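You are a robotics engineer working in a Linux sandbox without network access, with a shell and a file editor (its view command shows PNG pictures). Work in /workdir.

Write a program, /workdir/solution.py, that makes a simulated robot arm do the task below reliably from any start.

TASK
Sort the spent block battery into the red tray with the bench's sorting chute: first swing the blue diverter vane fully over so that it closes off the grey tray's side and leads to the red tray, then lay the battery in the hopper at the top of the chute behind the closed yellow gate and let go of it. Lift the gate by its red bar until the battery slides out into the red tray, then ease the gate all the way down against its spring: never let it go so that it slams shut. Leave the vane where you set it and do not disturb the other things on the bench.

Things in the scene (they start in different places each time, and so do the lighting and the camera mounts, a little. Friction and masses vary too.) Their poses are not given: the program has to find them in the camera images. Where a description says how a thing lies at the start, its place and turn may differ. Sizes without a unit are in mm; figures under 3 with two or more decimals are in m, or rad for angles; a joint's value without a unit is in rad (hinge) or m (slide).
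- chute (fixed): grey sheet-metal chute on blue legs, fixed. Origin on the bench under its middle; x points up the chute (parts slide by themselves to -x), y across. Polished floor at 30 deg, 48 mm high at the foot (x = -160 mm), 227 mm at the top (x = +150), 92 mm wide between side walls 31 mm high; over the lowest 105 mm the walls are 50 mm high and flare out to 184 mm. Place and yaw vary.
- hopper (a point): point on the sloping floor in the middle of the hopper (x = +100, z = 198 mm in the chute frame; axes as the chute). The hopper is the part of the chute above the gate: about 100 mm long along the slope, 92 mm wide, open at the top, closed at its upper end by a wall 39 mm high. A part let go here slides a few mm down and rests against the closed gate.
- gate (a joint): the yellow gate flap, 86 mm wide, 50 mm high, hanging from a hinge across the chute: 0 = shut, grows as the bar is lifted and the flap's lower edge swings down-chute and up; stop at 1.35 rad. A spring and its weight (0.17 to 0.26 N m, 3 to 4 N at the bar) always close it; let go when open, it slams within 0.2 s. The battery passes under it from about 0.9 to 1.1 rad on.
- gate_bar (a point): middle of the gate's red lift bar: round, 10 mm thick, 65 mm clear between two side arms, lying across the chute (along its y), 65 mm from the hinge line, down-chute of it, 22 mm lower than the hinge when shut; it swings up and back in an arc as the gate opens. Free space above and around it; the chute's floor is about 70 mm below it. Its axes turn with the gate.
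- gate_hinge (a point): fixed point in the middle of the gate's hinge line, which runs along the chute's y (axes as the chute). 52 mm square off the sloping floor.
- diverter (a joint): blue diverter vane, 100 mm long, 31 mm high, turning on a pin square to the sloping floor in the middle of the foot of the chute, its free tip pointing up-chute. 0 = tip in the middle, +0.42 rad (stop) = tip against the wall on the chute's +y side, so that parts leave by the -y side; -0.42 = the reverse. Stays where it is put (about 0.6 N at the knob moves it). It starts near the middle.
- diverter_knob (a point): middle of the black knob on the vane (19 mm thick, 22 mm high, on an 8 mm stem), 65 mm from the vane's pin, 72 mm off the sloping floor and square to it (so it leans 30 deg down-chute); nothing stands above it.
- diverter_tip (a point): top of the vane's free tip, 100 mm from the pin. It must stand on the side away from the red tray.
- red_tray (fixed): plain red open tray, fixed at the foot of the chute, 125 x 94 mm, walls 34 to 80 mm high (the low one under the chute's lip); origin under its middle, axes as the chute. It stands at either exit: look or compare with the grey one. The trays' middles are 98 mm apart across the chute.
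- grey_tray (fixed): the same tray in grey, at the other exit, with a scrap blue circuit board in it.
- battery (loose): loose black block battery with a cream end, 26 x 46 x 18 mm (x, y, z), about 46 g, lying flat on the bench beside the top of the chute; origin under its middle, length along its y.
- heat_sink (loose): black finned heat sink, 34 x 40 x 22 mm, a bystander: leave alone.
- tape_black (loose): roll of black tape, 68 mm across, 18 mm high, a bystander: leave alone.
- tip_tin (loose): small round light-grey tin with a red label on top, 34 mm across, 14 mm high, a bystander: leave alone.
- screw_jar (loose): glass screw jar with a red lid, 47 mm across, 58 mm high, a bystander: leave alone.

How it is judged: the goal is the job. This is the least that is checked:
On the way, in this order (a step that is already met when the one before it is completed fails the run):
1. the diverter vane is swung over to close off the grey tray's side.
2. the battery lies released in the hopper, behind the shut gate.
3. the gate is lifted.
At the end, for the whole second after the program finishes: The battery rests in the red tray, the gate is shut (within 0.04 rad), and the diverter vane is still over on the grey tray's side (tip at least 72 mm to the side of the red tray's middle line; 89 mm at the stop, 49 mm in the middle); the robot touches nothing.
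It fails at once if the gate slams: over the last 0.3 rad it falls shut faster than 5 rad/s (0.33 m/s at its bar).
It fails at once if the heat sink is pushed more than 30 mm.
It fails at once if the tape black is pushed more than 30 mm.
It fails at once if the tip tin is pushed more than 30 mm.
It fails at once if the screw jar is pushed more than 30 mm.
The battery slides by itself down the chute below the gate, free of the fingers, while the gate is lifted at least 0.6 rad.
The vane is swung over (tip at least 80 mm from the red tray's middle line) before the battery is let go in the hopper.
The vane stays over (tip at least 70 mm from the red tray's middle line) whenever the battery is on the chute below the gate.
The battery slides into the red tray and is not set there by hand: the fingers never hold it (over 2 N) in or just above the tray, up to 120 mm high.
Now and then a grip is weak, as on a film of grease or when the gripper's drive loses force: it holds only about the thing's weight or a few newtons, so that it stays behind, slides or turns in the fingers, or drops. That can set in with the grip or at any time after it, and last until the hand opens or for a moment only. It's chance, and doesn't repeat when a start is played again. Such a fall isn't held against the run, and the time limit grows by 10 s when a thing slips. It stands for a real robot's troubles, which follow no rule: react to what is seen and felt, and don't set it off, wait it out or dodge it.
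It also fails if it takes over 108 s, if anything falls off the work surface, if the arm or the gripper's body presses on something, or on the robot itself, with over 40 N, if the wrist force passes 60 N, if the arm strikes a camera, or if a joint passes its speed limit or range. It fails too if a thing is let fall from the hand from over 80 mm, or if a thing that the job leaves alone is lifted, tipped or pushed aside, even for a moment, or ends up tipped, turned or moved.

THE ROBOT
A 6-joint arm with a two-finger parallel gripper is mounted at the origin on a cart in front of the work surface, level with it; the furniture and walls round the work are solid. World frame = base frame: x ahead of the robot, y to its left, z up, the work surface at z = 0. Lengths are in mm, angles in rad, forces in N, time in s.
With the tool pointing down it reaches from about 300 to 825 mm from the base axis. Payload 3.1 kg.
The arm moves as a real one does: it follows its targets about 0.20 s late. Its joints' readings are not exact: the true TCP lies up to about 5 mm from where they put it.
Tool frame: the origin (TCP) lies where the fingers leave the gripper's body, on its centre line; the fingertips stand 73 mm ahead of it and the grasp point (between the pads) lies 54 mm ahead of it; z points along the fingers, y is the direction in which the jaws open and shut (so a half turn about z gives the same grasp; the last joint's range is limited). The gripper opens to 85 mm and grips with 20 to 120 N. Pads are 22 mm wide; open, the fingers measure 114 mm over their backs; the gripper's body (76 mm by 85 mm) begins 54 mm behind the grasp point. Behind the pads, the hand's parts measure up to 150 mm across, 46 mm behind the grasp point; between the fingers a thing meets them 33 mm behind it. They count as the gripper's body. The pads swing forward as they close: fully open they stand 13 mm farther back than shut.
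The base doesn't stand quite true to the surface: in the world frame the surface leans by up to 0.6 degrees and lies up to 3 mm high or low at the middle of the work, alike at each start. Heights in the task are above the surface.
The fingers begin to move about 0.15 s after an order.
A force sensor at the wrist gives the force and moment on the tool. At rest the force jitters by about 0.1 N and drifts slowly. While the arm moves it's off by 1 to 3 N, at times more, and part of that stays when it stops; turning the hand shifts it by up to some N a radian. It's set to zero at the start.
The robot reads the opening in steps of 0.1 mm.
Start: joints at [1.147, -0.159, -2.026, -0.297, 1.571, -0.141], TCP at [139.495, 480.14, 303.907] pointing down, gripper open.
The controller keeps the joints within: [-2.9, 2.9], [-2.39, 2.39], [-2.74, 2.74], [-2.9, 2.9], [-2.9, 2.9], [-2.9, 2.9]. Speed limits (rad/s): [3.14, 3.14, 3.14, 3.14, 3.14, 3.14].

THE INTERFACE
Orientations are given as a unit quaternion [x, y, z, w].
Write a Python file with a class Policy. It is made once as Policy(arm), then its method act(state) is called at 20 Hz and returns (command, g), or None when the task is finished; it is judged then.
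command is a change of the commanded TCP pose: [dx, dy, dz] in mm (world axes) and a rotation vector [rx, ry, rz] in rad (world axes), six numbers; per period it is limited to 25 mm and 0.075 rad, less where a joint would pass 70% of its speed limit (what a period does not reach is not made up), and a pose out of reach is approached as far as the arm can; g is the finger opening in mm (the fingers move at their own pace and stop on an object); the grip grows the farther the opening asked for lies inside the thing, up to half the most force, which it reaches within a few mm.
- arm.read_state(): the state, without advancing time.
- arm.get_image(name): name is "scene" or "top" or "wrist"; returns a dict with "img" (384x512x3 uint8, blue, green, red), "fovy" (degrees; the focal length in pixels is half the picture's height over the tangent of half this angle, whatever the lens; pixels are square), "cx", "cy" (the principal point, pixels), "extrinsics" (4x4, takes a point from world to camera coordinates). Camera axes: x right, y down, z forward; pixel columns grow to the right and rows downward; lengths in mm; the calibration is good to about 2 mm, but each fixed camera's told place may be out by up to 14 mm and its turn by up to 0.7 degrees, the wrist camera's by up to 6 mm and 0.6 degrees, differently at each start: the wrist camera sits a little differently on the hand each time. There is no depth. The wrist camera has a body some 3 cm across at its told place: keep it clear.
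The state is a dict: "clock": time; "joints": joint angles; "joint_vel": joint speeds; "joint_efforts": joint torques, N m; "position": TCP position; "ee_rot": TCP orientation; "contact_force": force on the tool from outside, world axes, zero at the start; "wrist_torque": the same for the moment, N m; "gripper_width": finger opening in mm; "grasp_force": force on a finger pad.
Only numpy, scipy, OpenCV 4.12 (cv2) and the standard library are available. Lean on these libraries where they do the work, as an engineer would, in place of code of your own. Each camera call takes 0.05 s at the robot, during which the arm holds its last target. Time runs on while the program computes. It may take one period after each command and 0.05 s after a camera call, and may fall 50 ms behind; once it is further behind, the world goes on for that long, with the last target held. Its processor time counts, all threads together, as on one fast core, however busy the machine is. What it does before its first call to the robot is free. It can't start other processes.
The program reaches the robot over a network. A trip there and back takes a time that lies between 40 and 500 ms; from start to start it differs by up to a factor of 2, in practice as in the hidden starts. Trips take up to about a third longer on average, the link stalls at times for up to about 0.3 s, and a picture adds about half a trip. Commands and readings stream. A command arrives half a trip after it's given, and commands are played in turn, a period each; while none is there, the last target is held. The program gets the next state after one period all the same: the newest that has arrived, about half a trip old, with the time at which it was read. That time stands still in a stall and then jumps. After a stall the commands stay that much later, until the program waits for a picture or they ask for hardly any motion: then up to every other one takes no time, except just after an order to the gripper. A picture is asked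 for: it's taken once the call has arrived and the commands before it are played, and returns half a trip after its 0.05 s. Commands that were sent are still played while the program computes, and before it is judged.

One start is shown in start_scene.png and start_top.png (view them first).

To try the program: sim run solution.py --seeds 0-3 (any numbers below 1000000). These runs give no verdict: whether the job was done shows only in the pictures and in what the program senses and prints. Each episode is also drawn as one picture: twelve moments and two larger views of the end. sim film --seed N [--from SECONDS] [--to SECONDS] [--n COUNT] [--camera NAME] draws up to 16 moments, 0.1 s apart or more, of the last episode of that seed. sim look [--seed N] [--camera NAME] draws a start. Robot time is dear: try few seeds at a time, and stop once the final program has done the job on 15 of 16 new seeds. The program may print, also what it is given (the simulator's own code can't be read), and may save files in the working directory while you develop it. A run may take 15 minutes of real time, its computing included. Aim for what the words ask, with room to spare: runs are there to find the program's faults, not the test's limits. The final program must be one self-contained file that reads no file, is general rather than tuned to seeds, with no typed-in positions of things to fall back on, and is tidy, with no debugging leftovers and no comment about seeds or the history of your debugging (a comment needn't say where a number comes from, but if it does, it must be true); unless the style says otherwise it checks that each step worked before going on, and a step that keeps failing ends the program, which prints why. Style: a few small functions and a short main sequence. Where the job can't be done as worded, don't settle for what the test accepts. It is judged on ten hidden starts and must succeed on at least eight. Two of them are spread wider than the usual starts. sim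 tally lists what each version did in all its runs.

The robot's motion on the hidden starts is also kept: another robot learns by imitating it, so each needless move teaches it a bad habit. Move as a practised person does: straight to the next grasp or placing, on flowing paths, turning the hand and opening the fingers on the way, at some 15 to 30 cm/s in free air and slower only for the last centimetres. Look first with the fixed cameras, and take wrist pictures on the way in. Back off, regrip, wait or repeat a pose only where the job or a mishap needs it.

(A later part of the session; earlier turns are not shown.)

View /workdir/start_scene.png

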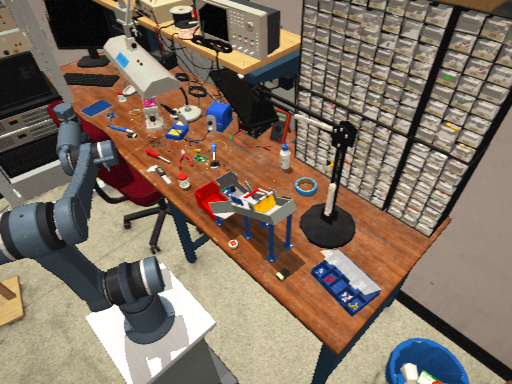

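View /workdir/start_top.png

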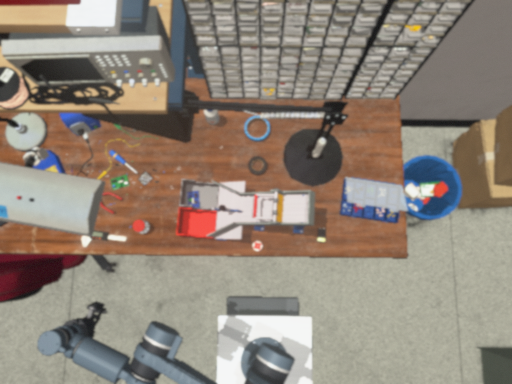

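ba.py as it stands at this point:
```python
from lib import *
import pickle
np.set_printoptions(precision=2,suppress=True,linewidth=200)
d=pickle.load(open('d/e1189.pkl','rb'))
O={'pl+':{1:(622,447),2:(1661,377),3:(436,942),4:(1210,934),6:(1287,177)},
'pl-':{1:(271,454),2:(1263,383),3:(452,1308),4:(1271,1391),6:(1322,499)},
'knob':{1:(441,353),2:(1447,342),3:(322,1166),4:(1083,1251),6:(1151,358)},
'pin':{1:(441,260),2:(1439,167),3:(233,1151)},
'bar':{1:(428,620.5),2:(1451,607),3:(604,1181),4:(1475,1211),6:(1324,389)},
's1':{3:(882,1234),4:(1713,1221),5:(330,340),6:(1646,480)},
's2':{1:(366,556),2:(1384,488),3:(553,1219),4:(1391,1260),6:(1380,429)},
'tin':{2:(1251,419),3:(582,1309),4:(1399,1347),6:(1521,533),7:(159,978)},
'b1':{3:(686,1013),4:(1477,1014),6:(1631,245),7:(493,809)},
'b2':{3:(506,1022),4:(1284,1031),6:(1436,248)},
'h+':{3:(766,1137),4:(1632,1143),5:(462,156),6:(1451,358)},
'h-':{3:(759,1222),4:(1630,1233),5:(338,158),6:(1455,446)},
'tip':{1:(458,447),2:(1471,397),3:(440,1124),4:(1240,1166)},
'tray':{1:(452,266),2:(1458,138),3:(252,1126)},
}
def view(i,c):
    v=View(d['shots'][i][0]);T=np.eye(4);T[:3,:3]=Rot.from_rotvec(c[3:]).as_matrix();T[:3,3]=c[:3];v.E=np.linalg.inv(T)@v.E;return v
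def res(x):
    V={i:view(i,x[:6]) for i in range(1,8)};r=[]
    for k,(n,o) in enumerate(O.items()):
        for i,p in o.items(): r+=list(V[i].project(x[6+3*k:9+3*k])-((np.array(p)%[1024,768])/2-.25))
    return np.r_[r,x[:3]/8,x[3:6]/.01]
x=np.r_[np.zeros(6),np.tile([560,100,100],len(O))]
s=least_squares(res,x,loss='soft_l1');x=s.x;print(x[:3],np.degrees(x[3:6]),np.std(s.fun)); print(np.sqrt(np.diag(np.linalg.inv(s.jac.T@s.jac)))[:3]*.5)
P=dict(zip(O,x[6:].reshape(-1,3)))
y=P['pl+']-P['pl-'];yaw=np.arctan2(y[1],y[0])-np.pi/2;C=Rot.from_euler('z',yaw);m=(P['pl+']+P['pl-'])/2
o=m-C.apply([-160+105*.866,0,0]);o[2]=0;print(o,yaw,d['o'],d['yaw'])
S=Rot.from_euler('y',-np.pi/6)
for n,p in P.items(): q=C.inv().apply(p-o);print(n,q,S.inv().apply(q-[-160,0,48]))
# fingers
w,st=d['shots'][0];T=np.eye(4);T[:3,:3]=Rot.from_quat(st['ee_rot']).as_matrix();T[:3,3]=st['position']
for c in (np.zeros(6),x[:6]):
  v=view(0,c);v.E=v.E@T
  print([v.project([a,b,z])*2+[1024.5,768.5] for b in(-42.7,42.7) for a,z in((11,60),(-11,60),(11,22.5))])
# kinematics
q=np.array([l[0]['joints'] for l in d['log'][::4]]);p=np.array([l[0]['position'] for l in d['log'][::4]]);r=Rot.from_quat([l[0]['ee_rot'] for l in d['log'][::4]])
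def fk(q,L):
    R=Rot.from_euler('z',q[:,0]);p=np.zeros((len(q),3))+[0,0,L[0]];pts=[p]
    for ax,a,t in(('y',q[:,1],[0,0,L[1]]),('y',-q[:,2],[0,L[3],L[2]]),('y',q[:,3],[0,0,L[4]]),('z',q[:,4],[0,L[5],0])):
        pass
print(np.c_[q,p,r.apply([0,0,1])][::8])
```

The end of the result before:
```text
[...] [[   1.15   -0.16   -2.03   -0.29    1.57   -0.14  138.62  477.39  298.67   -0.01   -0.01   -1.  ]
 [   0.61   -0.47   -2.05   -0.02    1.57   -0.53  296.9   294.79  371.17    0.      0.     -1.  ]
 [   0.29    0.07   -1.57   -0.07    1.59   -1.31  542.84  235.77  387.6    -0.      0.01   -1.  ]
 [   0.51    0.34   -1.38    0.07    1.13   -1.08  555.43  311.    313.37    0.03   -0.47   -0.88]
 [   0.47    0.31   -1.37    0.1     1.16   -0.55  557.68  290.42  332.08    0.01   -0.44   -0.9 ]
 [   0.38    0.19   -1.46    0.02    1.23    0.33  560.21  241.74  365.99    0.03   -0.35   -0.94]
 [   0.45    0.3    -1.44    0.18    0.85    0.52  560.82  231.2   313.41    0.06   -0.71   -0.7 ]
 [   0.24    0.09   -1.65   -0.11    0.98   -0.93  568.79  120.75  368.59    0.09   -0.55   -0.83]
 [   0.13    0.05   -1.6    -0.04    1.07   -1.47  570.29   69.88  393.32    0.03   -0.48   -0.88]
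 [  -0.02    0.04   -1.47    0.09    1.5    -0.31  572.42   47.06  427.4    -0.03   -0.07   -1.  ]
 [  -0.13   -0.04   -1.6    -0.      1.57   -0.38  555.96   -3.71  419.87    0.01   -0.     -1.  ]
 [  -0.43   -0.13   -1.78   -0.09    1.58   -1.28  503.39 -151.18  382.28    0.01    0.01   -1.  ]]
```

```bash
cd /workdir; cat > t4.py <<'E'
exec(open('ba.py').read().split('# kinematics')[0].replace('print(','(lambda *a:0)('))
q=np.array([l[0]['joints'] for l in d['log']]);p=np.array([l[0]['position'] for l in d['log']]);r=Rot.from_quat([l[0]['ee_rot'] for l in d['log']])
Z=Rot.from_euler('z',q[:,0]);u=lambda a:Z.apply(np.c_[np.sin(a),0*a,np.cos(a)])
A=np.stack([u(0*q[:,0]),u(q[:,1]),u(q[:,1]-q[:,2]),u(q[:,1]-q[:,2]+q[:,3]),Z.apply([0,1,0]),r.apply([0,0,1])],-1)
L=np.linalg.lstsq(A.reshape(-1,6),p.ravel());print(L[:2])
v=view(0,x[:6]);v.E=v.E@T
def bp(uv,y):
    Ti=np.linalg.inv(v.E);uv=(np.array(uv)-[1024.5,768.5])/2;rr=Ti[:3,:3]@np.linalg.inv(v.K)@[*uv,1];return Ti[:3,3]+rr*(y-Ti[1,3])/rr[1]
for uv,y in(((1240,1257),-42.7),((1249,1325),-42.7),((1243,1350),-42.7),((1160,1468),-42.7),((1127,1350),-42.7),((1200,1257),-50),((1100,1345),-50),((1667,1257),42.7),((1661,1325),42.7),((1703,1257),50),((1748,1349),50),((1720,1350),42.7)): print(uv,bp(uv,y))
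cv2.imwrite('a.png',cv2.resize(np.clip(d['shots'][0][0]['img'][230:370,20:400]*1.7,0,255).astype('u1'),None,fx=5,fy=5,interpolation=cv2.INTER_CUBIC))
E
python3 t4.py
```

View /workdir/a.png

```text
(array([234.23, 338.05, 356.35, 207.65,  70.29, 159.91]), array([0.]))
(1240, 1257) [  7.86 -42.7   58.97]
(1249, 1325) [ -7.68 -42.7   59.28]
(1243, 1350) [-11.14 -42.7   55.39]
(1160, 1468) [-12.54 -42.7   23.44]
(1127, 1350) [ 10.57 -42.7   20.59]
(1200, 1257) [  8.49 -50.    57.5 ]
(1100, 1345) [  8.42 -50.    25.36]
(1667, 1257) [10.22 42.7  54.89]
(1661, 1325) [-5.78 42.7  56.91]
(1703, 1257) [ 9.76 50.   55.98]
(1748, 1349) [ 8.47 50.   25.17]
(1720, 1350) [14.55 42.7  15.08]
```

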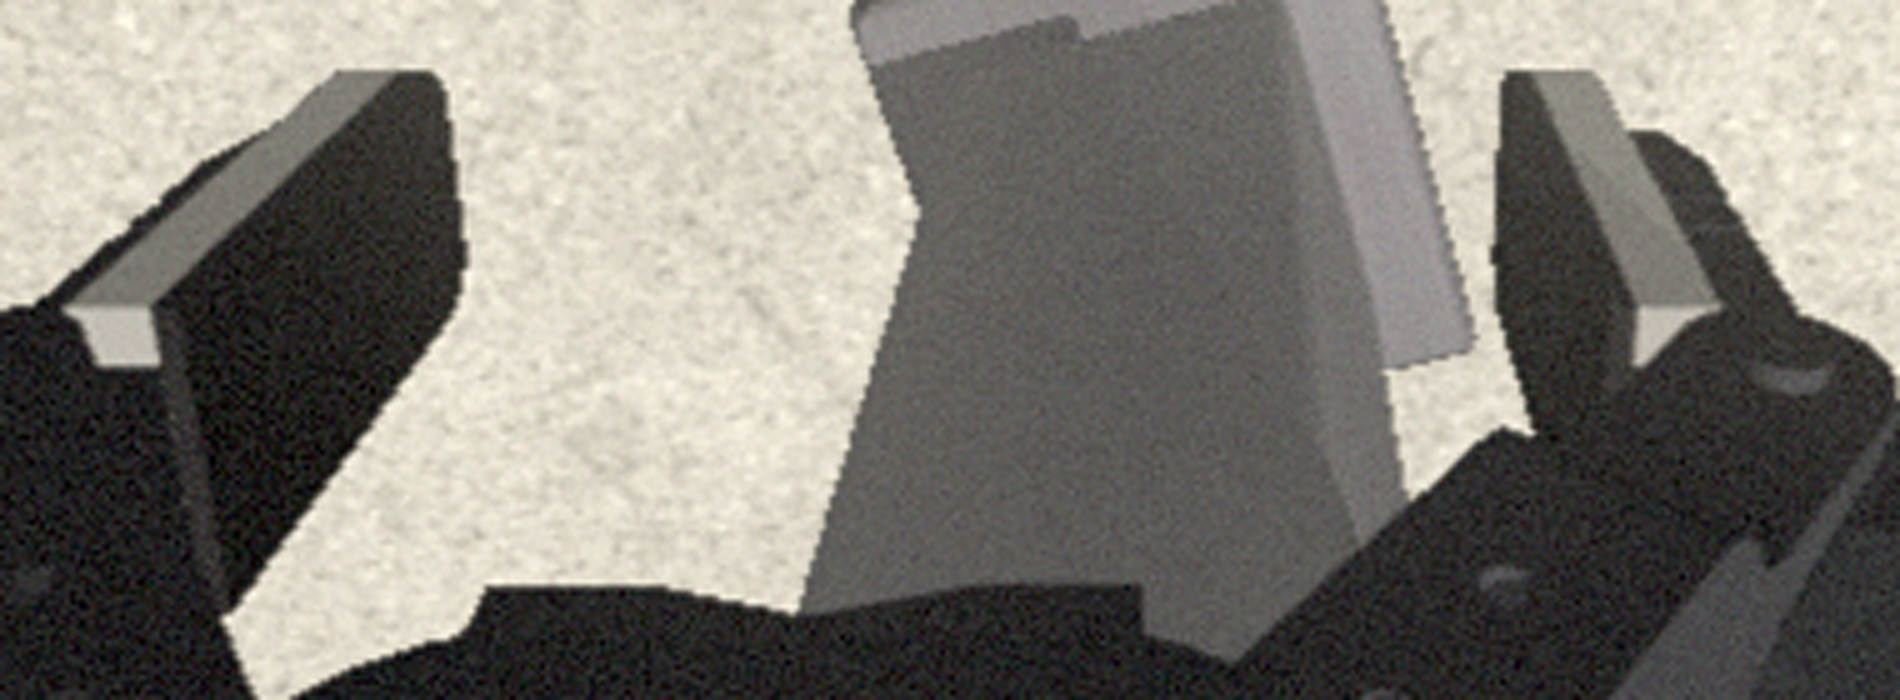

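```bash
cd /workdir; cat > solution.py <<'E'
"""Sort the spent battery into the red tray: set the vane, load the hopper, work the gate.

Lengths are in mm, angles in rad. A hand pose is [x, y, z, heading, lean_x, lean_y]: the grasp
point, the direction of the hand's camera side, and the rotation vector that tips it off vertical.
Poses are planned in the chute's frame (x up the chute, z up from the bench).
"""
from itertools import product

import cv2
import numpy as np
from scipy.ndimage import convolve1d, map_coordinates
from scipy.optimize import least_squares
from scipy.spatial import ConvexHull
from scipy.spatial.transform import Rotation as Rot

cv2.setNumThreads(1)

# Robot
DT = 0.05
START_TCP = np.array([139.495, 480.14, 303.907])
GRASP_POINT = np.array([0, 0, 54.0])
FAST, NEAR, SLOW = 280, 140, 50                 # mm/s
TURN_RATE, FINGER_RATE = 1.35, 120              # rad/s, mm/s
# Outline of one fully open pad, in the tool frame.
PAD_OUTLINE = np.array([[10, 50, 26], [10, 50, 54.5], [9, 50, 57], [9, 42.7, 57], [7, 42.7, 58],
                        [-7, 42.7, 58], [-11, 42.7, 55], [-11.5, 42.7, 28]])
# Balls (x, y, z, radius) that cover the hand, its camera and the wrist, about the grasp point.
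HAND_BALLS = np.array([[0, 25, 8, 12], [0, -25, 8, 12], [0, 46, -46, 22], [0, -46, -46, 22],
                       [0, 0, -90, 48], [0, 0, -150, 44], [67, 20, -124, 24], [0, 0, -255, 42],
                       [0, 0, -214, 44]])

# Chute, in its own frame
SLOPE = np.pi / 6
PIN, HINGE_AT, LOAD_AT = 6, 254, 304            # distances up the floor from its foot
VANE_STOP, KNOB_ARM, KNOB_RADIUS = 0.42, 65, 9.5
BAR_ARM, BAR_DROOP, BAR_LENGTH = 65, np.arcsin(22 / 65), 72
GATE_OPEN = 1.22
TRAY_X, TRAY_Y = -226, 49
# Boxes (low corner, high corner) round the chute's top and its legs.
CHUTE_BOXES = np.array([[[0, -52, 170], [154, 52, 264]], [[0, -50, 0], [134, 50, 200]]])
OVER_CHUTE = 312                                # grasp point height that clears the chute
HOLD_HEIGHT = 22.5                              # grasp point above the battery's underside
TRIES = 3


class Failure(Exception):
    """A step that did not work."""


# ---------------------------------------------------------------- geometry

def on_floor(along, across=0.0, above=0.0):
    """Chute-frame point from distances along, across and square off the sloping floor."""
    c, s = np.cos(SLOPE), np.sin(SLOPE)
    return np.stack(np.broadcast_arrays(-160 + c * along - s * above, across,
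                                        48 + s * along + c * above), axis=-1)


def on_vane(angle, radius, above, aside=0.0):
    c, s = np.cos(angle), np.sin(angle)
    return on_floor(PIN + c * radius - s * aside, s * radius + c * aside, above)


def bar_at(angle):
    rise = angle - BAR_DROOP
    return on_floor(HINGE_AT, 0, 52) + BAR_ARM * np.array([-np.cos(rise), 0, np.sin(rise)])


def corners(*spans):
    return np.array(list(product(*spans)), float)


def placed(frame, points):
    """Points given in a frame [x, y, z, yaw], in that frame's parent."""
    c, s = np.cos(frame[3]), np.sin(frame[3])
    return np.asarray(points) @ np.array([[c, s, 0], [-s, c, 0], [0, 0, 1]]) + frame[:3]


def local(frame, points):
    return placed([0, 0, 0, -frame[3]], np.asarray(points) - frame[:3])


def pose(point, heading, lean=0.0, toward=np.pi):
    """Hand pose whose wrist leans off the vertical in the direction `toward`."""
    return np.r_[point, heading, -lean * np.sin(toward), lean * np.cos(toward)]


def attitude(p):
    return Rot.from_rotvec([p[4], p[5], 0]) * Rot.from_euler("xz", [np.pi, p[3]])


def shifted(p, back=0.0, by=(0, 0, 0)):
    """The pose drawn back along the fingers and moved by an offset."""
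    return np.r_[p[:3] - attitude(p).apply([0, 0, back]) + by, p[3:]]


# ---------------------------------------------------------------- vision

class View:
    """A picture with its pinhole model; `offset` corrects the camera's told place."""

    def __init__(self, shot, offset=(0, 0, 0)):
        self.img = shot["img"]
        focal = self.img.shape[0] / 2 / np.tan(np.radians(shot["fovy"]) / 2)
        self.K = np.array([[focal, 0, shot["cx"]], [0, focal, shot["cy"]], [0, 0, 1]])
        self.E = np.array(shot["extrinsics"])[:3]
        self.E[:, 3] -= offset

    def project(self, points):
        q = (points @ self.E[:, :3].T + self.E[:, 3]) @ self.K.T
        return q[..., :2] / q[..., 2:]

    def on_level(self, pixels, z):
        """World points at height z seen at these pixels."""
        eye = -self.E[:, 3] @ self.E[:, :3]
        rays = np.c_[pixels, np.ones(len(pixels))] @ np.linalg.inv(self.K).T @ self.E[:, :3]
        return eye + rays * (z - eye[2]) / rays[:, 2:]

    def colour(self, name):
        hue, sat, val = cv2.split(cv2.cvtColor(self.img, cv2.COLOR_BGR2HSV))
        hues = {"red": (hue < 4) | (hue > 172), "yellow": (hue > 17) & (hue < 32),
                "blue": (hue > 98) & (hue < 120)}
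        return hues[name] & (sat > (95 if name == "blue" else 135)) & (val > 45)

    def covering(self, points):
        """Mask of the convex solid with these world corners."""
        hull = cv2.convexHull(np.round(self.project(points)).astype(np.int32))
        return cv2.fillConvexPoly(np.zeros(self.img.shape[:2], np.uint8), hull, 1) > 0

    def sample(self, points):
        """Colours seen at a grid of world points."""
        pixels = self.project(points).astype(np.float32)
        return cv2.remap(self.img, pixels, None, cv2.INTER_LINEAR).astype(np.float32)


def blobs(mask, least):
    """Pixel lists of the mask's connected patches of at least this area."""
    count, labels, stats, _ = cv2.connectedComponentsWithStats(mask.astype(np.uint8))
    return [cv2.findNonZero((labels == i).astype(np.uint8))[:, 0]
            for i in range(1, count) if stats[i, cv2.CC_STAT_AREA] >= least]


def outlines(mask, least):
    found, _ = cv2.findContours(mask.astype(np.uint8), cv2.RETR_EXTERNAL, cv2.CHAIN_APPROX_NONE)
    return [c[:, 0].astype(float) for c in found if cv2.contourArea(c) >= least]


def fit_outlines(view, parts, guess, spread):
    """Parameters that lay convex solids on their outlines; parts are (outline, solid(params))."""
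    def misfit(step):
        gaps = [step]
        for outline, solid in parts:
            sides = ConvexHull(view.project(solid(guess + step * spread))).equations
            gaps.append((outline @ sides[:, :2].T + sides[:, 2]).max(axis=1) + 0.5)
        return np.concatenate(gaps)

    fit = least_squares(misfit, np.zeros(len(guess)), loss="soft_l1", ftol=1e-3, max_nfev=25)
    if np.median(abs(fit.fun)) > 2:
        raise Failure("what the wrist camera sees does not match the model")
    return guess + fit.x * spread


def wrist_offset(shot, state):
    """The wrist camera's mounting error, from where it sees the open finger pads."""
    view = View(shot)
    edges = cv2.GaussianBlur(np.log(view.img.mean(axis=2) + 20), (0, 0), 1.0)
    slope_v, slope_u = np.gradient(edges)
    pads = np.array([PAD_OUTLINE, PAD_OUTLINE * [1, -1, 1]])
    lines = np.linspace(pads[:, :-1], pads[:, 1:], 7)
    world = lines @ Rot.from_quat(state["ee_rot"]).as_matrix().T + state["position"]
    along = (view.project(world[-1]) - view.project(world[0]))
    along /= np.linalg.norm(along, axis=-1, keepdims=True) ** 0.5
    best = np.zeros(3)
    for steps in (np.linspace(-7.5, 7.5, 13), np.linspace(-1, 1, 7)):
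        offsets = best + corners(steps, steps, steps)
        pixels = view.project(world[1:-1] - (offsets @ view.E[:, :3])[:, None, None, None])
        du, dv = (map_coordinates(g, [pixels[..., 1], pixels[..., 0]], order=1)
                  for g in (slope_u, slope_v))
        across = abs(du * along[..., 1] - dv * along[..., 0])
        best = offsets[across.sum(axis=(1, 2, 3)).argmax()]
    return best


def find_chute(top):
    """Rough chute frame and the red tray's side (+1 or -1), from gate, bar and tray colours."""
    gate_middle = on_floor(HINGE_AT, 0, 22)
    gate_to_bar, gate_to_tray = gate_middle[0] - bar_at(0)[0], gate_middle[0] - TRAY_X + 8
    reds = blobs(top.colour("red"), 15)
    bars = [top.on_level(b, bar_at(0)[2]).mean(axis=0) for b in reds if len(b) < 200]
    trays = [top.on_level(b, 35).mean(axis=0) for b in reds if len(b) > 400]
    gates = [top.on_level(b, gate_middle[2]).mean(axis=0) for b in blobs(top.colour("yellow"), 40)]
    options = []
    for gate, bar, tray in product(gates, bars, trays):
        near, far = complex(*(gate - bar)[:2]), complex(*(gate - tray)[:2])
        side = -np.sign(np.angle(far / near))
        yaw = np.angle(far / complex(gate_to_tray, -side * TRAY_Y))
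        error = (abs(near - gate_to_bar * np.exp(1j * yaw))
                 + abs(abs(far) - np.hypot(gate_to_tray, TRAY_Y)))
        options.append((error, np.r_[placed(np.r_[gate, yaw], -gate_middle), yaw], side))
    if not options or min(o[0] for o in options) > 35:
        raise Failure("the chute is not seen from above")
    return min(options, key=lambda o: o[0])[1:]


def align_to_gate(view, chute):
    """Take out a fixed camera's aiming error, so that it sees the gate where the chute has it."""
    expected = view.project(placed(chute, on_floor(HINGE_AT, 0, 24)))
    errors = [b.mean(axis=0) - expected for b in blobs(view.colour("yellow"), 40)]
    errors = [e for e in errors if np.linalg.norm(e) < 20]
    if errors:
        view.K[:2, 2] += min(errors, key=np.linalg.norm)
    return view


def measure_chute(view, chute, vane, spread):
    """Chute frame and vane angle, from the shut gate's bar and the vane in a wrist picture."""
    turn = np.linspace(0, 2 * np.pi, 16, endpoint=False)
    rod = bar_at(0) + np.array([[5 * np.cos(a), y * BAR_LENGTH / 2, 5 * np.sin(a)]
                                for a in turn for y in (-1, 1)])
    plate = corners((3, 100), (1, 31), (-1.8, 1.8)).T
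    expected = view.covering(placed(chute, rod))
    middle = view.project(placed(chute, bar_at(0)))
    bars = [c for c in outlines(view.colour("red"), expected.sum() / 2)
            if cv2.contourArea(c.astype(np.int32)) < expected.sum() * 2]
    if not bars:
        raise Failure("the gate's bar is not seen")
    bar = min(bars, key=lambda c: np.linalg.norm(c.mean(axis=0) - middle))
    seen = view.on_level(bar, placed(chute, bar_at(0))[2]).mean(axis=0)
    guess = np.r_[chute[:3] + seen - placed(chute, bar_at(0)), chute[3], vane]
    sweep = np.vstack([on_vane(a, *corners((0, 108), (0, 36), (-8, 8)).T) for a in (-0.42, 0, 0.42)])
    blue = outlines(view.colour("blue") & view.covering(placed(guess, sweep)), 35)
    if not blue:
        raise Failure("the vane is not seen")
    parts = [(bar, lambda p: placed(p, rod)),
             (np.vstack(blue), lambda p: placed(p, on_vane(p[4], *plate)))]
    fitted = fit_outlines(view, parts, guess, np.r_[spread, 0.3])
    return fitted[:4], fitted[4]


def woodiness(colours, reference):
    """1 where a colour is as brown as most of the reference colours, 0 where it is neutral."""
    def brown(c):
        return (c[..., 2] - c[..., 1]) / (c[..., 2] + c[..., 1] + 10)
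    return np.clip(brown(colours) / max(np.percentile(brown(reference), 70), 0.08), 0, 1)


def find_battery(views, chute, middle, reach):
    """Rough battery frame on the bench (x along it, in the chute frame), or None.

    Looks for a neutral block with one bright end and wood all round it."""
    cell = 3.0
    span = np.arange(-reach, reach + 1, cell)
    grid = np.dstack([*np.meshgrid(span + middle[0], span + middle[1]), np.full((len(span),) * 2, 13)])
    maps = [view.sample(placed(chute, grid)) for view in views]
    maps = [(woodiness(m, m), np.log(m[..., 1] + 10)) for m in maps]
    y, x = np.mgrid[-12:13, -12:13] * cell
    best = (0.12, None)
    for angle in np.arange(0, np.pi, np.pi / 12):
        u, v = x * np.cos(angle) + y * np.sin(angle), abs(y * np.cos(angle) - x * np.sin(angle))
        block = (abs(u) < 21) & (v < 11)
        rim = (abs(u) < 34) & (v < 24) & ((abs(u) > 27) | (v > 17))
        ends = [block & (sign * u > 11) for sign in (1, -1)]
        bodies = [block & (sign * u < 5) for sign in (1, -1)]
        score = 0
        for wood, light in maps:
            apart = cv2.filter2D(wood, -1, rim / rim.sum() - block / block.sum())
            tip = np.maximum(*(cv2.filter2D(light, -1, end / end.sum() - body / body.sum())
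                               for end, body in zip(ends, bodies)))
            score = score + np.clip(apart, 0, 1) ** 2 * np.clip(tip, 0, 1)
        _, peak, _, (col, row) = cv2.minMaxLoc(score)
        if peak > best[0]:
            best = (peak, np.r_[grid[row, col, :2], 0, angle])
    DBG['score'] = best[0]
    return best[1]


def measure_battery(view, chute, rough):
    """Battery frame fitted to its outline in a wrist picture."""
    def solid(p, grow=0):
        box = corners((-23 - grow, 23 + grow), (-13 - grow, 13 + grow), (0, 18))
        return placed(chute, placed([p[0], p[1], 0, p[2]], box))

    guess = rough[[0, 1, 3]]
    colours = cv2.GaussianBlur(view.img, (0, 0), 1.0).astype(np.float32)
    neutral = woodiness(colours, colours[view.covering(solid(guess, 30))]) < 0.5
    found = outlines(neutral & view.covering(solid(guess, 9)), 300)
    if not found:
        raise Failure("the battery's outline is not seen")
    x, y, angle = fit_outlines(view, [(max(found, key=len), solid)], guess, np.array([6, 6, 0.2]))
    return np.array([x, y, 0, angle])


def battery_in_hopper(view, chute):
    """Whether something dark lies on the bright floor just behind the gate."""
    along, across = np.meshgrid(np.arange(HINGE_AT + 16, HINGE_AT + 70), np.arange(-32, 33))
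    grey = view.sample(placed(chute, on_floor(along, across, 14))).max(axis=2)
    DBG['hop'] = np.percentile(grey, [2, 5, 10, 50, 85]); DBG['hopn'] = (grey < 0.42 * np.percentile(grey, 85)).sum()
    return (grey < 0.42 * np.percentile(grey, 85)).sum() > 150


def battery_in_tray(view, chute, side):
    """Whether something that is not red lies in the red tray."""
    inside = corners((TRAY_X - 56, TRAY_X + 35), (side * TRAY_Y - 38, side * TRAY_Y + 38), (12,))
    other = view.covering(placed(chute, inside)) & ~view.colour("red")
    DBG['tray'] = [len(b) for b in blobs(other, 20)]
    return bool(blobs(other, 250))


# ---------------------------------------------------------------- planning

def way_to_battery(battery, heading, lean):
    """Poses from above the chute's height down to the grasp: high, look, above, grasp."""
    grasp = pose(np.r_[battery[:2], HOLD_HEIGHT], heading, lean, heading)
    look = shifted(grasp, back=110)
    look[0] = max(look[0], 232)
    high = np.r_[max(look[0], 240), look[1], OVER_CHUTE - 30, look[3:]]
    return [high, look, shifted(grasp, back=28), grasp]


def clearance(poses, base):
    """Least gap between the chute's top end and the hand or wrist link over these poses."""
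    balls = []
    for p in poses:
        centres = p[:3] + attitude(p).apply(HAND_BALLS[:, :3])
        inward = np.r_[(base - centres[-1])[:2], 0]
        inward = Rot.from_euler("z", -0.14).apply(inward / np.linalg.norm(inward))
        balls += [np.c_[centres, HAND_BALLS[:, 3]], [np.r_[centres[-1] + k * inward, 42] for k in (50, 100, 150)]]
    balls = np.vstack(balls)
    return min((np.linalg.norm(balls[:, :3] - np.clip(balls[:, :3], *box), axis=1) - balls[:, 3]).min()
               for box in CHUTE_BOXES)


def loading_heading(heading, lean):
    """Heading over the hopper, such that a leaning grip leans away from the gate."""
    return 0.0 if lean > 0 or (lean == 0 and heading < np.pi / 2) else np.pi


def choose_grip(chute, battery, present):
    """Heading and lean that keep clear of the chute with the least turning."""
    base, (x, y, _) = local(chute, [0, 0, 0]), placed(chute, battery[:3])
    wrist_middle = np.arctan2(y, x) - 0.14 - chute[3]

    def cost(grip):
        heading, lean = grip
        high, look, _, grasp = way_to_battery(battery, heading, lean)
        gap = clearance(np.vstack([np.linspace(high, look, 4), np.linspace(look, grasp, 4)[1:]]), base)
        turning = abs(heading - present) + abs(heading - loading_heading(*grip))
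        return turning + 3 * abs(lean) + 0.4 * max(0, 25 - gap)

    headings = [h for h in battery[3] + np.pi * np.arange(-2, 3) if abs(h - wrist_middle) < 2.6]
    return min(product(headings, (0, 0.2, -0.2, 0.4, -0.4)), key=cost)


# ---------------------------------------------------------------- motion

class Hand:
    """Streams smooth paths to the arm and keeps track of what it has been told."""

    def __init__(self, arm):
        self.arm, self.state = arm, arm.read_state()
        x, y, _ = Rot.from_quat(self.state["ee_rot"]).apply([1, 0, 0])
        self.target = np.r_[pose(START_TCP - GRASP_POINT, np.arctan2(y, x)), 85]
        self.camera_offset = wrist_offset(arm.get_image("wrist"), self.state)
        self.chute = None

    def look(self):
        return View(self.arm.get_image("wrist"), self.camera_offset)

    def here(self):
        """The commanded pose in the chute frame."""
        p, yaw = self.target, self.chute[3]
        return np.r_[local(self.chute, p[:3]), p[3] - yaw, local([0, 0, 0, yaw], [p[4], p[5], 0])[:2]]

    def force(self):
        return local([0, 0, 0, self.chute[3]], self.state["contact_force"])

    def step(self, target):
        old, new = attitude(self.target), attitude(target)
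        shift = target[:3] - new.apply(GRASP_POINT) - self.target[:3] + old.apply(GRASP_POINT)
        self.target = target
        return np.r_[shift, (new * old.inv()).as_rotvec()], float(target[6])

    def move(self, *legs, until=lambda: False, blend=9):
        """Run through legs (pose, speed, opening), rounding corners; True if `until` stopped it."""
        path, yaw = [self.target], self.chute[3]
        for p, speed, opening in legs:
            goal = np.r_[placed(self.chute, p[:3]), p[3] + yaw,
                         placed([0, 0, 0, yaw], [p[4], p[5], 0])[:2], opening]
            change = goal - path[-1]
            time = max(np.linalg.norm(change[:3]) / speed, np.linalg.norm(change[3:6]) / TURN_RATE,
                       abs(change[6]) / FINGER_RATE, DT)
            path += list(np.linspace(path[-1], goal, int(np.ceil(time / DT)) + 1)[1:])
        window = np.hanning(blend + 2)[1:-1]
        path = np.pad(path[1:], ((blend // 2,) * 2, (0, 0)), "edge")
        path[:blend // 2] = self.target
        for target in convolve1d(path, window / window.sum(), axis=0, mode="nearest"):
            if until():
                yield from self.brake()
                return True
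            self.pace = target - self.target
            yield self.step(target)
        return False

    def brake(self):
        if np.linalg.norm(self.pace[:3]) > SLOW * DT:
            for share in (0.75, 0.5, 0.25):
                yield self.step(self.target + share * self.pace)

    def wait(self, seconds, until=lambda: False):
        for _ in range(round(seconds / DT)):
            if until():
                return True
            yield self.step(self.target)
        return until()

    def grip(self, opening):
        """Close the fingers and return the width at which they come to bear on something."""
        self.target = np.r_[self.target[:6], opening]
        yield from self.wait(2, lambda: self.state["grasp_force"] > 5 or self.state["gripper_width"] < opening + 0.3)
        return self.state["gripper_width"]

DBG = {}
E
cat > t5.py <<'E'
from solution import *
import pickle,glob,time
np.set_printoptions(precision=2,suppress=True,linewidth=200)
offs=[]
for i,f in enumerate(sorted(glob.glob('d/g*.pkl'))):
    d=pickle.load(open(f,'rb')); t0=time.process_time();off=wrist_offset(d['wrist'],d['state']);offs.append(off);t1=time.process_time()
    t=View(d['top']); sc=View(d['scene']); ch,side=find_chute(t);t2=time.process_time()
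    V=[align_to_gate(v,ch) for v in(t,sc)]
    b=find_battery(V,ch,(240,-60),150);s=DBG['score'];t3=time.process_time()
    g=choose_grip(ch,b,np.pi);t4=time.process_time()
    one=[(find_battery([v],ch,(240,-60),150),round(DBG['score'],2)) for v in V]
    w=way_to_battery(b,*g)
    print(i,off,ch,side,b,'%.2f'%s,*[(None if o[0] is None else (o[0]-b)[:2],o[1]) for o in one],np.array(g),'%.0f'%clearance(np.vstack([np.linspace(w[0],w[1],6),np.linspace(w[1],w[3],6)]),local(ch,[0,0,0])),np.diff([t0,t1,t2,t3,t4]))
print(np.mean(offs,0),np.std(offs,0))
d=pickle.load(open('d/e1189.pkl','rb'));off=wrist_offset(*d['shots'][0]);print(off)
ch0=np.r_[d['o'],d['yaw']]
for o in(off,[-2.33,-.2,1.8]):
 for i in(1,2,3,4,6):
    t0=time.process_time();print(i,measure_chute(View(d['shots'][i][0],o),ch0,0,[10,10,4,.05]),time.process_time()-t0)
ch=np.array([550.53,93.74,0,-1.487])
for i in (7,8):
    v=View(d['shots'][i][0],off);b=find_battery([v],ch,(240,-130),70);print(b,DBG['score'],measure_battery(v,ch,b))
E
python3 t5.py
```

```text
0 [-2.17 -3.17  0.33] [499.75 -19.01  -0.    -1.73] -1.0 [210.   -48.     0.     2.62] 0.87 (array([0., 0.]), 0.49) (array([ 3., -3.]), 0.48) [ 2.62 -0.4 ] 31 [0.04 0.01 0.07 0.01]
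1 [ 3.75 -1.92 -0.33] [547.13 105.98  -0.    -1.45] -1.0 [273.   -78.     0.     1.57] 0.84 (array([-6.,  3.]), 0.53) (array([ 3., -3.]), 0.62) [1.57 0.  ] 55 [0.05 0.01 0.08 0.01]
Traceback (most recent call last):
  File "/workdir/t5.py", line 7, in <module>
    t=View(d['top']); sc=View(d['scene']); ch,side=find_chute(t);t2=time.process_time()
                                                   ~~~~~~~~~~^^^
  File "/workdir/solution.py", line 201, in find_chute
    raise Failure("the chute is not seen from above")
solution.Failure: the chute is not seen from above
```

```bash
cd /workdir; cat > t6.py <<'E'
from solution import *
import pickle,glob,time
np.set_printoptions(precision=0,suppress=True,linewidth=200)
o=[]
for i,f in enumerate(sorted(glob.glob('d/g*.pkl'))):
    d=pickle.load(open(f,'rb'));t=View(d['top']);im=t.img[150:250,150:310].copy();m=im//2
    m[t.colour('red')[150:250,150:310]]=(0,0,255);m[t.colour('yellow')[150:250,150:310]]=(0,255,255);o.append(cv2.resize(m,None,fx=2.5,fy=2.5,interpolation=0))
cv2.imwrite('a.png',np.vstack([np.hstack(o[i:i+5]) for i in range(0,20,5)]))
E
python3 t6.py
```

View /workdir/a.png

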